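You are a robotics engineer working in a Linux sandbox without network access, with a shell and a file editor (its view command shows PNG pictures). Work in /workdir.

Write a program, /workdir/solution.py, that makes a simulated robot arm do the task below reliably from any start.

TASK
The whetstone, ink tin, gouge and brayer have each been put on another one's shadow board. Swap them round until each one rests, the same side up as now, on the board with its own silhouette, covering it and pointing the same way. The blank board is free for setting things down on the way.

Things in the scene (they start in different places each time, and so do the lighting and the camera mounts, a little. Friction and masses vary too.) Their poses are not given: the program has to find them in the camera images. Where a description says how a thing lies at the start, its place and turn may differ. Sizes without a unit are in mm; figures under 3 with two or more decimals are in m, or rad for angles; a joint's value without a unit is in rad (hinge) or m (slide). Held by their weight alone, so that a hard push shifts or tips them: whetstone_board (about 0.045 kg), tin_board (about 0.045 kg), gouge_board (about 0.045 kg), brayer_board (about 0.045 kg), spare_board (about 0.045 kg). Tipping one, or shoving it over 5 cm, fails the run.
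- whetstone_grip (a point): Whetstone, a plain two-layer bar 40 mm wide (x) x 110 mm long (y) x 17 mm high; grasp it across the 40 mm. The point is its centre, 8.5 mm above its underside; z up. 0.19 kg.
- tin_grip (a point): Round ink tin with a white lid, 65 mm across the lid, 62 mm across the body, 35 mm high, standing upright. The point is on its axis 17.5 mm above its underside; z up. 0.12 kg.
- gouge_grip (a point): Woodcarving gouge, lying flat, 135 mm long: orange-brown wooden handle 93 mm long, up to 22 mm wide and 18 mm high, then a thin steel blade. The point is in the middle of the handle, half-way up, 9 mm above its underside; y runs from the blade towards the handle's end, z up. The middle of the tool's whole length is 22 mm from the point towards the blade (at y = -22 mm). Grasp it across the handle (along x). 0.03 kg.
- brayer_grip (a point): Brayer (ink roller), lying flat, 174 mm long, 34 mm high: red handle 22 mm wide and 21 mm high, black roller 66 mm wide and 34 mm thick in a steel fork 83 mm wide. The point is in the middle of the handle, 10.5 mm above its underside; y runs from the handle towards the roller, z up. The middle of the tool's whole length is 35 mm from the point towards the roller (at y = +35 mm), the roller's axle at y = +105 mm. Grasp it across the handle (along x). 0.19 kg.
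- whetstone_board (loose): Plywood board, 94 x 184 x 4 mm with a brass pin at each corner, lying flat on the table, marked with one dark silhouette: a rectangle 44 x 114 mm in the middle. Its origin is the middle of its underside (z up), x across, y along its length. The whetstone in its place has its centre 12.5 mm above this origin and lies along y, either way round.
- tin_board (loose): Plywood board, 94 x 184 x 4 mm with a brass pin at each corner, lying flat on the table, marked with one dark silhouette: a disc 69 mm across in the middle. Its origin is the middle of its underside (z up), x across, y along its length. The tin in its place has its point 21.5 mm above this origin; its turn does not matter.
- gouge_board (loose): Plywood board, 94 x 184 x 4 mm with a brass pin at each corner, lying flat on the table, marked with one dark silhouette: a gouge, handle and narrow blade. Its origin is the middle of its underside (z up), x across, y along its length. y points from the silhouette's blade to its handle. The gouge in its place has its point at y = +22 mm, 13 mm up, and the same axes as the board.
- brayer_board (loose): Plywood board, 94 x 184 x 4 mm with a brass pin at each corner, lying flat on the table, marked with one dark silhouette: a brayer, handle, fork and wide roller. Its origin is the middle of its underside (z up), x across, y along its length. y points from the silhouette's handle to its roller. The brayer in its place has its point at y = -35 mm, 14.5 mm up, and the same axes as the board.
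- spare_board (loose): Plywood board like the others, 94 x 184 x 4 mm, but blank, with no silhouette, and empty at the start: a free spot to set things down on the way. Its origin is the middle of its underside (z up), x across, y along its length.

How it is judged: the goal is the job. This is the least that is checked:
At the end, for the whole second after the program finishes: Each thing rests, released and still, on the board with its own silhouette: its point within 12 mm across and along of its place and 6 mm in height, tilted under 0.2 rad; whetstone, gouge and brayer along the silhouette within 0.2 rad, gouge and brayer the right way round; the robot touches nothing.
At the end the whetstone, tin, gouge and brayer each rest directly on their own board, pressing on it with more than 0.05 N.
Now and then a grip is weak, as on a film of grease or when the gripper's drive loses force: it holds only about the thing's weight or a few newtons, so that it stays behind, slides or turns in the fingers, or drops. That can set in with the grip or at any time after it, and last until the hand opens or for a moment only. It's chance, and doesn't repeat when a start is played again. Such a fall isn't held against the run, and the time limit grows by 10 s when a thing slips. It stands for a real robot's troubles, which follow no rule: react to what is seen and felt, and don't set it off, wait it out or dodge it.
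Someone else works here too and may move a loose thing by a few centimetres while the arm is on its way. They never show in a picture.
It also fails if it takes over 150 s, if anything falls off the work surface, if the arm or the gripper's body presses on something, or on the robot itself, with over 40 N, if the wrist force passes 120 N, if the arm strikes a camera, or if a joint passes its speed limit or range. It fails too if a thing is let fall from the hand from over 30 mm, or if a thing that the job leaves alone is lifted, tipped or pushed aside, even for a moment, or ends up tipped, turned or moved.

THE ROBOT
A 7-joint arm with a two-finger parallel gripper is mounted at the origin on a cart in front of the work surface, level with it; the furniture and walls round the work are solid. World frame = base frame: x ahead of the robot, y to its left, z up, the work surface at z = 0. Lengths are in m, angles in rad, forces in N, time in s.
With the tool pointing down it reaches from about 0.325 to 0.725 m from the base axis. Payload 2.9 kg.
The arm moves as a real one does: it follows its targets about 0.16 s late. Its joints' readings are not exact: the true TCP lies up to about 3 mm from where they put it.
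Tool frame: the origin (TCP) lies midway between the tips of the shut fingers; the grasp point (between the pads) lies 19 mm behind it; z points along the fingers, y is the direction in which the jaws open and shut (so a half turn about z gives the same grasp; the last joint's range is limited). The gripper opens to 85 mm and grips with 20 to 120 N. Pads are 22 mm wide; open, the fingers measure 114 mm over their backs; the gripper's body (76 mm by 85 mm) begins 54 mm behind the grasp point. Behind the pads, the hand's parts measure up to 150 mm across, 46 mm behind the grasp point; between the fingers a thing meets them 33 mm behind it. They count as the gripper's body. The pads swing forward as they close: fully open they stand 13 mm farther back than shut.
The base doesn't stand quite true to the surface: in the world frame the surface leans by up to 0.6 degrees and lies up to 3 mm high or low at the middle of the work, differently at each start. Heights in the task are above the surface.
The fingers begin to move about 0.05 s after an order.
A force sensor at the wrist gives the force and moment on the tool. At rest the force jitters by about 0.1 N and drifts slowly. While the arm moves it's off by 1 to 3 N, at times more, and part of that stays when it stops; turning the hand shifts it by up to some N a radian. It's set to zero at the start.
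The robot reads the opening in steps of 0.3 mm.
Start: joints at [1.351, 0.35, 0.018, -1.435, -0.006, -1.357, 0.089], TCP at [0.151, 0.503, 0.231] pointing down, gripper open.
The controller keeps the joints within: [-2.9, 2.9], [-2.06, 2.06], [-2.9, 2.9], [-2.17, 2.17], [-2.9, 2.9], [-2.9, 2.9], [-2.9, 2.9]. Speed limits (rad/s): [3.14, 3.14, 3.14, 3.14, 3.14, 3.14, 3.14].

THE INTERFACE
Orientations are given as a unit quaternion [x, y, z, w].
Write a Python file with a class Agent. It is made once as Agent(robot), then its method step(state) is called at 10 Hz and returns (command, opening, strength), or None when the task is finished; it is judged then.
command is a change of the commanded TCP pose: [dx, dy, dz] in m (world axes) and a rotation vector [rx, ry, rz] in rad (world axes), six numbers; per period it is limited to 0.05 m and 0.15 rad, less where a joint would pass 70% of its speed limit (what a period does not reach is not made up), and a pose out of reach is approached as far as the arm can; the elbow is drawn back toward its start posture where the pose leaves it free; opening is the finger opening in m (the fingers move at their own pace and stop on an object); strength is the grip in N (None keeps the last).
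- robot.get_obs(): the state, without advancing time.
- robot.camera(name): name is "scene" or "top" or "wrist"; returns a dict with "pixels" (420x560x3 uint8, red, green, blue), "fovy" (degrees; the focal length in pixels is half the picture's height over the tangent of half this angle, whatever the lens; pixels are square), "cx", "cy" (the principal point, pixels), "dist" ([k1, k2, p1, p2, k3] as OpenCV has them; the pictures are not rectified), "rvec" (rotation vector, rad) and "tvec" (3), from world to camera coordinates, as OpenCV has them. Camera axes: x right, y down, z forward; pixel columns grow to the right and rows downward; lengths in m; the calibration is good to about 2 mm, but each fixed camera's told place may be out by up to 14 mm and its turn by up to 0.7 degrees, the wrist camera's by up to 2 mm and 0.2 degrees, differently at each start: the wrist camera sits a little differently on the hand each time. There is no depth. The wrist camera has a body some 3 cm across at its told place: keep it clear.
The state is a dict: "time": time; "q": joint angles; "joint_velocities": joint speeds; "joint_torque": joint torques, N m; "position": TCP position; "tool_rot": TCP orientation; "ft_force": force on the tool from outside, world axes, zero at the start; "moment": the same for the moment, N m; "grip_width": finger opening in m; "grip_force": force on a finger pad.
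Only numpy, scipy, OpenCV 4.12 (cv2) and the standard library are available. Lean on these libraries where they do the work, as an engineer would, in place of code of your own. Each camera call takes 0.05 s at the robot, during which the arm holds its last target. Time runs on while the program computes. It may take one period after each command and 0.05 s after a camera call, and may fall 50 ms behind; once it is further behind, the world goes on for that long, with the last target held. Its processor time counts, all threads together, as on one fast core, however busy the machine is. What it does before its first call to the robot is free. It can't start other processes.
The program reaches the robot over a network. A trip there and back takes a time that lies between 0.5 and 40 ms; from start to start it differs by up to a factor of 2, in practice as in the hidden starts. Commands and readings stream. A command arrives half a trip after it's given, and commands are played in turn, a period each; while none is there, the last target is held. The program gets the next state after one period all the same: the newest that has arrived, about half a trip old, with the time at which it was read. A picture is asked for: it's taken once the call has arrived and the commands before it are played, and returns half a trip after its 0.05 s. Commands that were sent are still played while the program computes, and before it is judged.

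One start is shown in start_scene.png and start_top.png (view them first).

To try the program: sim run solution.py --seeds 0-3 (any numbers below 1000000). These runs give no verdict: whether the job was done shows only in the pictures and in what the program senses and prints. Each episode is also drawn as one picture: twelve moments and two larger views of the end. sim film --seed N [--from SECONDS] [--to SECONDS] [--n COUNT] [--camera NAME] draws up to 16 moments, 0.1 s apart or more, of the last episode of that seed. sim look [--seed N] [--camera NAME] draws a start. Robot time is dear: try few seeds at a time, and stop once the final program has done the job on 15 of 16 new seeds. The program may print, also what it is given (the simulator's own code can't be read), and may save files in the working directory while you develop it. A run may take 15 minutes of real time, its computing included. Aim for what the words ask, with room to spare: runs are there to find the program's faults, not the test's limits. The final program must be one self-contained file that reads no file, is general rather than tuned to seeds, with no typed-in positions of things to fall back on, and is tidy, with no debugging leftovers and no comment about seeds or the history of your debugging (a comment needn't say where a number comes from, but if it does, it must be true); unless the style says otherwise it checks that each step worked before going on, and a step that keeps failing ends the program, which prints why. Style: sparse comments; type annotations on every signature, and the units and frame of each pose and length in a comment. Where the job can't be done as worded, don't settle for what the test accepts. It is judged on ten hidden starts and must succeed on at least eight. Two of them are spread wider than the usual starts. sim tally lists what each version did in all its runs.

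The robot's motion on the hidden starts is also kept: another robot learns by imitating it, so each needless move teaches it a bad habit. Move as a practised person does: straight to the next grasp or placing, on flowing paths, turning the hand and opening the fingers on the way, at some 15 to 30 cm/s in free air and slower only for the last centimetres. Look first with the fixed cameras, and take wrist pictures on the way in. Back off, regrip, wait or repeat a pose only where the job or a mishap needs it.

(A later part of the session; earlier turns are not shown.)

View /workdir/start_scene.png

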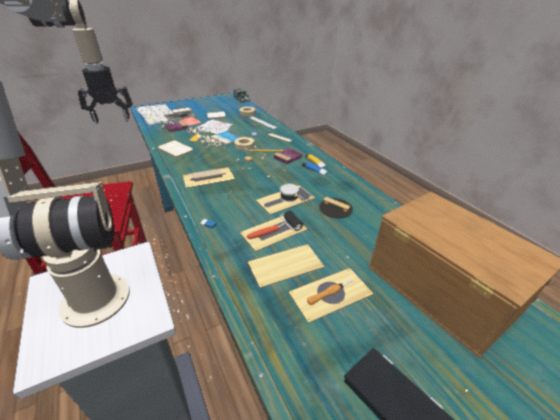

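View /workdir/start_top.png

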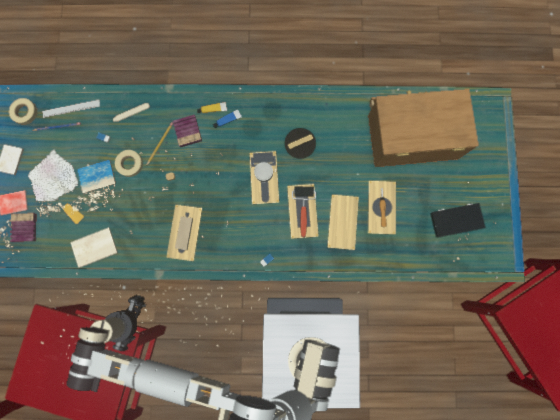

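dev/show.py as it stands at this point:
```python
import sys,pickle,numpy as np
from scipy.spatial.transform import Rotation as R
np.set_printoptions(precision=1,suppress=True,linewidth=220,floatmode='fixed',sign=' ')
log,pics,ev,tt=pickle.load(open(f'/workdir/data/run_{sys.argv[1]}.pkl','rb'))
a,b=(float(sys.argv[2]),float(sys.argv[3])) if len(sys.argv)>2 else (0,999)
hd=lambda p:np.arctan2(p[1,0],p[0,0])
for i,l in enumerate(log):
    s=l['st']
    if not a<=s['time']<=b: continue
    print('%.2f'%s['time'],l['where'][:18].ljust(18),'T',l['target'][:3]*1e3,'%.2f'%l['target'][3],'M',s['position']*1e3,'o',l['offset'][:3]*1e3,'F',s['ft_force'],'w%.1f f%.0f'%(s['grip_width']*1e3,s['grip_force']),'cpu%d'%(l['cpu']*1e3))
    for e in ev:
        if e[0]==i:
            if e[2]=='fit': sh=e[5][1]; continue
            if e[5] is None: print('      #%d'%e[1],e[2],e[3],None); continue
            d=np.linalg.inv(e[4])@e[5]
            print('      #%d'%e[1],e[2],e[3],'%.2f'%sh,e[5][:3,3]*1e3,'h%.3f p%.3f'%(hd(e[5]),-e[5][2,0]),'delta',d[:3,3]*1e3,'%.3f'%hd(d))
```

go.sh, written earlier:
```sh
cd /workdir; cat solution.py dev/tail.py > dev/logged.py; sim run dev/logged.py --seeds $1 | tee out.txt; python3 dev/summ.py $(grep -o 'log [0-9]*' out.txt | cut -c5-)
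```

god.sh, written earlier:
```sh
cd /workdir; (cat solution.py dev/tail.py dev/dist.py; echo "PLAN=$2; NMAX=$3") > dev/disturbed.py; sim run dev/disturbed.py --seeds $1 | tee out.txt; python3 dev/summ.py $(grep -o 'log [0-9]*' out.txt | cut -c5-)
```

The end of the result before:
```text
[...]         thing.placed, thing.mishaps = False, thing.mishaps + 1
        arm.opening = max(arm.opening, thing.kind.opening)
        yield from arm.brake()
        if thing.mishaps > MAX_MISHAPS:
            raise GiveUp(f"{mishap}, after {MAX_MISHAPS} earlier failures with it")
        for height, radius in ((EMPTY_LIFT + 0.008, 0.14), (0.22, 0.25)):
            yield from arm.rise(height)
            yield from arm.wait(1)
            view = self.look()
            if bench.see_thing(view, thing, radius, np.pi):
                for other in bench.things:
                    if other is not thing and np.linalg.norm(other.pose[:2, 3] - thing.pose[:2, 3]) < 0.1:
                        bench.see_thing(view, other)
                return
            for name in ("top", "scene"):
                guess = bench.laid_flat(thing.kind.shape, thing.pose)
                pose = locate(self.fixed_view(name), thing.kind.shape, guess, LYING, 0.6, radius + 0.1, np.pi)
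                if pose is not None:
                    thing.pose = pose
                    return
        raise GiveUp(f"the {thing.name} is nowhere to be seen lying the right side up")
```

```bash
cd /workdir && sim tally | tail -40; cat dev/go.sh dev/god.sh; cat dev/*tail* 2>/dev/null | head -150; ls dev
```

```bash
cd /workdir && python3 dev/show.py 0615 27.5 37 | cut -c1-220
```

```text
version 1, dev/probe0.py: 2 runs, on seeds 0-1; peak wrist force 1 N, highest fall 0 mm, largest shift of a thing to be left alone 0 mm
version 2, dev/probe1.py: 1 runs, on seeds 0; peak wrist force 2 N, highest fall 0 mm, largest shift of a thing to be left alone 0 mm
version 3, dev/logged.py: 1 runs, on seeds 0; peak wrist force 16 N, highest fall 25 mm, largest shift of a thing to be left alone 0 mm
version 4, dev/logged.py: 4 runs, on seeds 1-4; peak wrist force 20 N, highest fall 1 mm, largest shift of a thing to be left alone 2 mm
version 5, dev/logged.py: 6 runs, on seeds 5-10; peak wrist force 24 N, highest fall 0 mm, largest shift of a thing to be left alone 1 mm
version 6, dev/logged.py: 2 runs, on seeds 11-12; peak wrist force 14 N, highest fall 3 mm, largest shift of a thing to be left alone 4 mm
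version 7, dev/disturbed.py: 2 runs, on seeds 13-14; peak wrist force 26 N, highest fall 46 mm, largest shift of a thing to be left alone 4 mm
The program as it stands hasn't run.
cd /workdir; cat solution.py dev/tail.py > dev/logged.py; sim run dev/logged.py --seeds $1 | tee out.txt; python3 dev/summ.py $(grep -o 'log [0-9]*' out.txt | cut -c5-)
cd /workdir; (cat solution.py dev/tail.py dev/dist.py; echo "PLAN=$2; NMAX=$3") > dev/disturbed.py; sim run dev/disturbed.py --seeds $1 | tee out.txt; python3 dev/summ.py $(grep -o 'log [0-9]*' out.txt | cut -c5-)


import pickle as _pk, time as _tm, zlib as _z
class _Rob:
    def __init__(s,r,a): s.r=r; s.a=a
    def get_obs(s): return s.r.get_obs()
    def camera(s,n):
        c=s.r.camera(n); s.a.pics.append((len(s.a.log),n,c,s.r.get_obs())); return c
_Base=Agent
class Agent(_Base):
    def __init__(s,r):
        s.log=[];s.pics=[];s.ev=[]
        super().__init__(_Rob(r,s))
        g=globals()
        for nm in('locate','fit'):
            def w(*a,_f=g[nm],_n=nm):
                r=_f(*a); sh=a[1]
                s.ev.append((len(s.log),len(s.pics)-1,_n,'board' if sh is BOARD else [k for k in KINDS if KINDS[k].shape is sh][0],a[2].copy(),copy.deepcopy(r))); return r
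            g[nm]=w
        ou=Hold.update
        def upd(h,view,tool):
            g0=tool@h.grip; f,e,n=find_edges(view,h.shape,g0,0.004); k=(f&h.found&(np.abs(np.sum((e-h.edges)*n,axis=1))<2)).sum()/max(1,h.found.sum()); n0=h.found.sum()
            ou(h,view,tool); nm=[k for k in KINDS if KINDS[k].shape is h.shape][0]
            s.ev.append((len(s.log),len(s.pics)-1,'fit',nm,g0,(g0,k)))
            s.ev.append((len(s.log),len(s.pics)-1,'held%d'%n0,nm,tool@h.first,tool@h.grip))
        Hold.update=upd
    def step(s,st):
        t=_tm.process_time()
        try: r=super().step(st)
        except Exception:
            import traceback; print(traceback.format_exc()); r=None
        g=s.job; names=[]
        while g is not None and hasattr(g,'gi_code'): names.append(g.gi_code.co_name); g=g.gi_yieldfrom
        s.log.append(dict(st=st,r=r,cpu=_tm.process_time()-t,target=s.arm.target.copy(),offset=s.arm.offset.copy(),where='/'.join([n for i,n in enumerate(names) if n!='run' and names[i-1]!=n] or names)))
        if r is None:
            for n in('top','scene'): s.robot.camera(n)
            for p in s.pics: p[2]['pixels']=cv2.imencode('.png',p[2]['pixels'])[1]
            tag='%04d'%(_z.crc32(s.log[0]['st']['q'].tobytes())%10000)
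            print('log',tag)
            _pk.dump((s.log,s.pics,s.ev,s.to_tool),open(f'/workdir/data/run_{tag}.pkl','wb'))
        return r
col.py
dist.py
disturbed.py
ed.py
err.py
go.sh
god.sh
lag.py
logged.py
meas.py
meas2.py
pics.py
probe0.py
probe1.py
show.py
summ.py
t_box.py
t_hold.py
t_replay.py
t_res.py
t_top.py
t_wr.py
tail.py
util.py
```

```text
27.55 pick/close         T [ 518.0 -300.3    7.2] -0.27 M [ 519.2 -300.4    8.6] o [ 5.8 -2.0  0.9] F [ 0.8 -0.0 -0.0] w42.2 f0 cpu0
27.65 pick/close         T [ 518.0 -300.3    7.2] -0.27 M [ 518.6 -300.4    7.0] o [ 5.8 -2.0  0.9] F [ 0.8  0.3 -0.1] w27.3 f0 cpu0
27.75 put                T [ 518.0 -300.3   10.8] -0.27 M [ 518.4 -300.1    7.1] o [ 5.9 -2.0  1.1] F [ 0.8  0.8  8.9] w16.6 f88 cpu75
      #43 locate brayer 0.61 [ 527.0 -304.2    1.0] h-0.257 p-0.000 delta [-0.3 -1.3  0.0] 0.013
27.90 put                T [ 518.0 -300.3   21.1] -0.27 M [ 518.4 -300.1    7.1] o [ 5.9 -1.9  1.0] F [ 0.6  0.5  8.7] w16.6 f88 cpu0
28.00 put                T [ 518.1 -298.2   37.7] -0.27 M [ 518.4 -300.1    7.2] o [ 6.0 -1.9  0.8] F [ 0.5 -0.4  2.5] w16.3 f88 cpu0
28.10 put                T [ 518.7 -287.6   52.2] -0.26 M [ 514.8 -297.9   11.3] o [ 5.5 -1.5  0.6] F [ 1.0  0.4 -4.3] w16.3 f88 cpu1
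28.20 put                T [ 519.9 -267.5   61.8] -0.25 M [ 512.5 -297.1   24.2] o [ 4.9 -1.3  0.6] F [-0.5 -1.1 -3.4] w16.3 f88 cpu18
      #44 held91 brayer 0.98 [ 521.1 -301.2   17.9] h-0.261 p0.014 delta [ 0.0  0.0  0.0] -0.000
28.36 put                T [ 521.5 -239.9   66.1] -0.23 M [ 516.7 -289.8   46.4] o [ 4.8 -1.3  0.6] F [-0.9 -0.3 -2.4] w16.3 f88 cpu0
28.46 put                T [ 523.2 -211.4   66.5] -0.22 M [ 522.4 -277.9   57.8] o [ 5.0 -1.3  0.6] F [ 1.8 -1.7 -1.2] w16.3 f88 cpu0
28.56 put                T [ 524.9 -182.8   66.5] -0.20 M [ 523.8 -253.7   63.8] o [ 5.1 -1.4  0.6] F [ 0.6  0.9 -0.9] w16.3 f88 cpu0
28.66 put                T [ 526.6 -154.2   66.5] -0.18 M [ 524.3 -226.1   66.5] o [ 5.2 -1.3  0.6] F [ 1.5 -0.0 -2.1] w16.3 f88 cpu0
28.76 put                T [ 528.3 -125.7   66.5] -0.16 M [ 526.2 -198.0   67.7] o [ 5.3 -1.3  0.6] F [ 0.4 -0.7 -3.2] w16.3 f88 cpu0
28.86 put                T [530.0 -97.1  66.5] -0.15 M [ 527.9 -169.4   68.0] o [ 5.4 -1.3  0.7] F [ 0.3  0.0 -1.6] w16.3 f88 cpu0
28.96 put                T [531.7 -68.5  66.5] -0.13 M [ 529.5 -140.8   68.1] o [ 5.4 -1.3  0.7] F [ 0.3  0.7 -1.9] w16.3 f88 cpu0
29.06 put                T [533.4 -39.9  71.6] -0.11 M [ 531.2 -112.0   68.2] o [ 5.5 -1.3  0.8] F [-0.0  0.3 -0.7] w20.2 f5 cpu215
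      #45 held91 brayer 0.59 [ 540.6 -115.1   57.5] h-0.145 p-0.040 delta [ 0.4 -0.0 -4.6] 0.000
29.21 put                T [535.1 -11.5  76.6] -0.09 M [534.2 -70.2  69.0] o [ 5.6 -1.3  0.8] F [ 0.0  2.0 -2.3] w16.3 f92 cpu0
29.31 put                T [ 536.7   14.1   78.3] -0.08 M [535.5 -51.2  71.5] o [ 5.7 -1.3  0.9] F [ 1.1 -0.6 -3.1] w16.0 f88 cpu0
29.41 put                T [ 540.5   35.7   84.6] -0.07 M [536.6 -28.4  75.5] o [ 5.8 -1.3  0.9] F [ 0.8 -0.8 -1.7] w16.0 f88 cpu244
      #46 held95 brayer 0.14 [527.5 -29.1  42.0] h-0.095 p0.493 delta [-18.5   0.2 -27.3] 0.002
      #46 locate board 0.63 [ 550.1   59.1    2.4] h-0.040 p-0.000 delta [ 1.4  0.3  0.0] -0.003
29.61 put                T [ 543.6   35.6   98.9] -0.07 M [ 536.7   14.4   77.7] o [ 5.7 -1.3  0.8] F [ 0.8 -1.1 -2.3] w16.0 f88 cpu55
      #47 held86 brayer 0.90 [ 527.6   13.4   44.3] h-0.050 p0.496 delta [-18.5   0.2 -27.3] 0.002
      #47 locate board 0.51 [ 549.5   59.0    2.4] h-0.039 p-0.000 delta [-0.6 -0.1  0.0] 0.001
29.76 put                T [ 547.0   35.4  113.9] -0.07 M [ 538.0   25.7   83.2] o [ 5.4 -1.5  0.6] F [ 0.4  0.7 -1.8] w16.0 f88 cpu0
29.86 put                T [ 550.7   51.3  116.1] -0.06 M [ 541.0   35.2   93.0] o [ 5.2 -1.5  0.6] F [ 0.7  0.7 -2.4] w16.0 f88 cpu0
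29.96 put                T [ 552.9   59.0  110.2] -0.05 M [ 545.4   37.6  105.4] o [ 5.2 -1.3  0.5] F [ 0.7 -0.2 -0.5] w16.0 f88 cpu0
30.06 put                T [ 553.8   60.4  101.9] -0.05 M [ 549.6   39.4  112.4] o [ 5.4 -1.3  0.5] F [ 0.5 -1.8 -2.6] w16.0 f88 cpu0
30.16 put                T [ 554.1   60.4   94.7] -0.05 M [ 552.8   49.3  114.4] o [ 5.5 -1.4  0.5] F [ 1.3 -0.8 -1.2] w16.0 f88 cpu0
30.26 put                T [ 554.2   60.4   90.2] -0.05 M [ 552.5   62.2  108.2] o [ 5.4 -1.3  0.5] F [-0.3  1.5 -2.3] w16.0 f88 cpu0
30.36 put                T [ 554.2   60.4   87.8] -0.05 M [ 555.8   63.8  102.0] o [ 5.6 -1.0  0.6] F [ 0.7  0.4 -2.2] w16.0 f88 cpu0
30.46 put                T [ 554.0   60.4   83.8] -0.05 M [ 556.3   61.9   95.9] o [ 6.0 -0.8  0.6] F [ 0.8 -0.2 -2.6] w16.0 f88 cpu0
30.56 put                T [ 554.0   60.4   79.8] -0.05 M [ 555.5   60.4   91.0] o [ 6.1 -0.9  0.7] F [ 1.0 -0.1 -2.3] w16.0 f88 cpu1
30.66 put                T [ 554.0   60.4   75.8] -0.05 M [ 554.9   59.3   86.6] o [ 6.2 -1.1  0.7] F [ 0.5  0.4 -1.9] w16.0 f88 cpu0
30.76 put                T [ 554.0   60.4   71.8] -0.05 M [ 554.4   58.8   82.3] o [ 6.2 -1.3  0.7] F [ 0.8 -0.4 -1.9] w16.0 f88 cpu0
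30.86 put                T [ 554.0   60.4   67.8] -0.05 M [ 554.1   58.6   78.1] o [ 6.2 -1.6  0.7] F [ 0.7 -0.3 -2.4] w16.0 f88 cpu0
30.96 put                T [ 554.0   60.4   63.8] -0.05 M [ 553.7   59.2   74.0] o [ 6.1 -1.7  0.6] F [-0.0  0.3 -1.1] w16.0 f88 cpu0
31.06 put                T [ 554.0   60.4   68.5] -0.05 M [ 553.9   60.0   70.5] o [ 6.1 -1.7  0.6] F [-0.7 -0.1  2.6] w16.0 f88 cpu0
31.16 put                T [ 554.0   60.4   65.6] -0.05 M [ 553.7   60.9   67.6] o [ 6.1 -1.7  0.6] F [-0.9 -0.1  3.6] w16.0 f87 cpu0
31.26 put                T [ 554.0   60.4   65.6] -0.05 M [ 553.7   60.8   67.6] o [ 6.1 -1.7  0.6] F [-0.8 -0.2  3.7] w16.0 f87 cpu0
31.36 put                T [ 554.0   60.4   65.0] -0.05 M [ 553.8   60.8   67.0] o [ 6.1 -1.7  0.6] F [-1.1  0.2  4.3] w16.0 f87 cpu0
31.46 put                T [ 554.0   60.4   64.3] -0.05 M [ 554.0   60.7   66.3] o [ 6.1 -1.7  0.6] F [-1.2  0.3  4.7] w16.0 f87 cpu0
31.56 put                T [ 554.0   60.4   63.5] -0.05 M [ 553.6   60.6   65.5] o [ 6.1 -1.7  0.6] F [-1.8  0.7  5.5] w16.0 f87 cpu0
31.66 put                T [ 554.0   60.4   62.8] -0.05 M [ 553.7   60.5   64.8] o [ 6.1 -1.7  0.6] F [-1.3  0.4  5.4] w16.0 f87 cpu0
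31.76 put                T [ 554.0   60.4   62.2] -0.05 M [ 553.7   60.4   64.2] o [ 6.1 -1.7  0.6] F [-1.2  0.4  5.6] w16.0 f87 cpu0
31.86 put                T [ 554.0   60.4   61.5] -0.05 M [ 553.8   60.4   63.5] o [ 6.1 -1.7  0.6] F [-1.4  0.5  6.0] w16.0 f87 cpu1
31.96 put                T [ 554.0   60.4   60.9] -0.05 M [ 553.8   60.4   62.9] o [ 6.1 -1.7  0.6] F [-1.3  0.6  6.4] w16.0 f87 cpu0
32.06 put                T [ 554.0   60.4   60.4] -0.05 M [ 553.9   60.3   62.4] o [ 6.1 -1.7  0.6] F [-1.3  0.4  6.6] w16.0 f87 cpu0
32.16 put                T [ 554.0   60.4   59.8] -0.05 M [ 553.9   60.3   61.8] o [ 6.1 -1.7  0.6] F [-1.6  0.8  7.1] w16.0 f87 cpu0
32.26 put                T [ 554.0   60.4   59.1] -0.05 M [ 554.0   60.6   61.1] o [ 6.1 -1.7  0.6] F [-1.2  0.8  6.4] w16.0 f86 cpu0
32.36 put                T [ 554.0   60.4   58.5] -0.05 M [ 554.0   60.5   60.5] o [ 6.1 -1.7  0.6] F [-1.1  1.1  6.6] w16.0 f86 cpu0
32.46 put                T [ 554.0   60.4   58.0] -0.05 M [ 554.1   60.6   60.0] o [ 6.1 -1.7  0.6] F [-1.3  1.0  6.6] w16.0 f85 cpu0
32.56 put                T [ 554.0   60.4   57.4] -0.05 M [ 554.0   60.6   59.4] o [ 6.1 -1.7  0.6] F [-1.1  1.1  7.0] w16.0 f85 cpu0
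32.66 put                T [ 554.0   60.4   56.9] -0.05 M [ 554.0   60.5   58.9] o [ 6.1 -1.7  0.6] F [-1.9  1.0  7.4] w16.0 f85 cpu0
32.76 put                T [ 554.0   60.4   56.2] -0.05 M [ 553.8   60.4   58.2] o [ 6.1 -1.7  0.6] F [-2.1  0.9  6.5] w16.0 f84 cpu0
32.86 put                T [ 554.0   60.4   55.6] -0.05 M [ 553.8   60.3   57.6] o [ 6.1 -1.7  0.6] F [-1.3  0.4  6.5] w16.0 f84 cpu1
32.96 put                T [ 554.0   60.4   55.0] -0.05 M [ 553.9   60.3   57.0] o [ 6.1 -1.7  0.6] F [-1.3  0.4  6.1] w16.0 f84 cpu0
33.06 put                T [ 554.0   60.4   54.3] -0.05 M [ 553.9   60.4   56.3] o [ 6.1 -1.7  0.6] F [-1.6  0.7  6.6] w16.0 f84 cpu0
33.16 put                T [ 554.0   60.4   53.7] -0.05 M [ 553.9   60.4   55.7] o [ 6.1 -1.7  0.6] F [-1.4  0.9  6.6] w16.0 f84 cpu0
33.26 put                T [ 554.0   60.4   53.2] -0.05 M [ 554.0   60.4   55.2] o [ 6.1 -1.7  0.6] F [-1.6  0.8  6.9] w16.0 f84 cpu0
33.36 put                T [ 554.0   60.4   52.6] -0.05 M [ 554.0   60.4   54.6] o [ 6.1 -1.7  0.6] F [-1.5  0.6  6.8] w16.0 f84 cpu1
33.46 put                T [ 554.0   60.4   52.1] -0.05 M [ 554.1   60.3   54.1] o [ 6.1 -1.7  0.6] F [-1.4  0.6  6.6] w16.0 f83 cpu0
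33.56 put                T [ 554.0   60.4   51.5] -0.05 M [ 553.9   60.4   53.5] o [ 6.1 -1.7  0.6] F [-1.9  0.7  6.8] w16.0 f83 cpu0
33.66 put                T [ 554.0   60.4   51.0] -0.05 M [ 554.0   60.4   53.0] o [ 6.1 -1.7  0.6] F [-1.9  0.5  6.8] w16.0 f83 cpu0
33.76 put                T [ 554.0   60.4   50.4] -0.05 M [ 553.8   60.3   52.4] o [ 6.1 -1.7  0.6] F [-2.3  0.8  7.2] w16.0 f83 cpu0
33.86 put                T [ 554.0   60.4   49.7] -0.05 M [ 553.8   60.4   51.7] o [ 6.1 -1.7  0.6] F [-1.9  0.7  7.1] w16.0 f82 cpu0
33.96 put                T [ 554.0   60.4   49.2] -0.05 M [ 554.0   60.3   51.2] o [ 6.1 -1.7  0.6] F [-1.5  0.7  7.0] w16.0 f82 cpu0
34.06 put                T [ 554.0   60.4   48.6] -0.05 M [ 554.0   60.2   50.6] o [ 6.1 -1.7  0.6] F [-1.7  0.8  7.2] w16.0 f82 cpu0
34.16 put                T [ 554.0   60.4   48.1] -0.05 M [ 554.1   60.2   50.1] o [ 6.1 -1.7  0.6] F [-1.9  0.7  7.4] w16.0 f82 cpu0
34.26 put                T [ 554.0   60.4   47.5] -0.05 M [ 554.0   60.3   49.5] o [ 6.1 -1.7  0.6] F [-1.8  1.0  7.1] w16.0 f82 cpu0
34.36 put                T [ 554.0   60.4   47.0] -0.05 M [ 554.1   60.2   49.0] o [ 6.1 -1.7  0.6] F [-1.9  0.9  7.4] w16.0 f82 cpu0
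34.46 put                T [ 554.0   60.4   46.5] -0.05 M [ 554.2   60.2   48.5] o [ 6.1 -1.7  0.6] F [-1.9  0.8  7.5] w16.0 f82 cpu0
34.56 put                T [ 554.0   60.4   46.0] -0.05 M [ 554.0   60.2   48.0] o [ 6.1 -1.7  0.6] F [-2.2  0.9  7.1] w16.0 f82 cpu1
34.66 put                T [ 554.0   60.4   45.4] -0.05 M [ 553.8   60.3   47.4] o [ 6.1 -1.7  0.6] F [-2.4  0.8  7.3] w16.0 f82 cpu0
34.76 put                T [ 554.0   60.4   44.9] -0.05 M [ 554.2   60.2   46.9] o [ 6.1 -1.7  0.6] F [-1.9  0.9  6.7] w16.0 f82 cpu0
34.86 put                T [ 554.0   60.4   44.3] -0.05 M [ 554.0   60.2   46.3] o [ 6.1 -1.7  0.6] F [-2.2  1.0  7.4] w16.0 f82 cpu0
34.96 put                T [ 554.0   60.4   43.8] -0.05 M [ 554.1   60.1   45.8] o [ 6.1 -1.7  0.6] F [-1.9  0.9  7.2] w16.0 f82 cpu1
35.06 put                T [ 554.0   60.4   43.3] -0.05 M [ 554.2   60.2   45.3] o [ 6.1 -1.7  0.6] F [-1.7  0.8  7.0] w16.0 f82 cpu0
35.16 put                T [ 554.0   60.4   42.8] -0.05 M [ 554.1   60.2   44.8] o [ 6.1 -1.7  0.6] F [-2.0  0.9  7.5] w16.0 f82 cpu0
35.26 put                T [ 554.0   60.4   42.3] -0.05 M [ 554.3   60.2   44.3] o [ 6.1 -1.7  0.6] F [-1.7  0.9  7.2] w16.0 f82 cpu0
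35.36 put                T [ 554.0   60.4   41.7] -0.05 M [ 554.2   60.3   43.7] o [ 6.1 -1.7  0.6] F [-1.6  0.7  6.8] w16.0 f82 cpu0
35.46 put/release        T [ 554.0   60.4   42.7] -0.05 M [ 554.0   60.3   43.2] o [ 6.1 -1.7  0.6] F [-2.0  0.8  7.0] w16.0 f81 cpu0
35.56 final_check/rise   T [ 554.0   60.4   45.3] -0.05 M [ 553.9   60.4   42.2] o [ 6.1 -1.7  0.6] F [ 0.7  0.4  0.1] w22.0 f0 cpu1
35.66 final_check/rise   T [ 554.0   60.4   53.1] -0.05 M [ 553.5   60.3   41.7] o [ 6.0 -1.7  0.6] F [ 0.8  0.3  0.3] w36.8 f0 cpu0
35.76 final_check/rise   T [ 554.0   60.4   64.3] -0.05 M [ 552.5   60.3   41.7] o [ 5.7 -1.7  0.3] F [ 0.8  0.2  0.5] w47.8 f0 cpu0
35.86 final_check/rise   T [ 554.0   60.4   73.3] -0.05 M [ 549.1   59.6   44.2] o [ 4.9 -1.9  0.2] F [-0.8  0.4 -1.0] w48.1 f0 cpu0
35.96 final_check/rise   T [ 554.0   60.4   79.8] -0.05 M [ 551.1   59.6   54.9] o [ 4.6 -2.0  0.2] F [ 0.4 -0.2 -0.8] w48.1 f0 cpu1
36.06 final_check/rise   T [ 554.0   60.4   83.3] -0.05 M [ 553.1   59.9   66.0] o [ 4.6 -2.0  0.2] F [ 1.0 -0.2 -0.1] w48.1 f0 cpu0
36.16 final_check/rise   T [ 554.0   60.4   85.0] -0.05 M [ 554.1   60.1   74.6] o [ 4.7 -2.0  0.1] F [ 0.7  1.1  0.3] w48.1 f0 cpu0
36.26 run                T [ 554.0   60.4   85.0] -0.05 M [ 554.5   60.1   80.2] o [ 4.7 -2.0  0.1] F [ 0.4  0.6  0.1] w48.1 f0 cpu303
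      #48 locate board 0.69 [ 550.7   58.7    2.6] h-0.030 p-0.000 delta [ 1.3 -0.3  0.3] 0.010
      #48 locate brayer 0.95 [ 552.5   59.3    2.6] h-0.075 p-0.000 delta [ 3.0  0.4  0.0] -0.036
      #49 locate board 1.00 [ 502.5  333.9    3.2] h-0.064 p-0.000 delta [ 0.6  1.4  0.0] 0.013
      #49 locate whetstone 0.99 [ 503.9  336.9    3.2] h-0.071 p-0.000 delta [-0.3  1.5  0.0] 0.004
      #49 locate board None
      #49 locate board None
      #49 locate board None
      #49 locate board None
```

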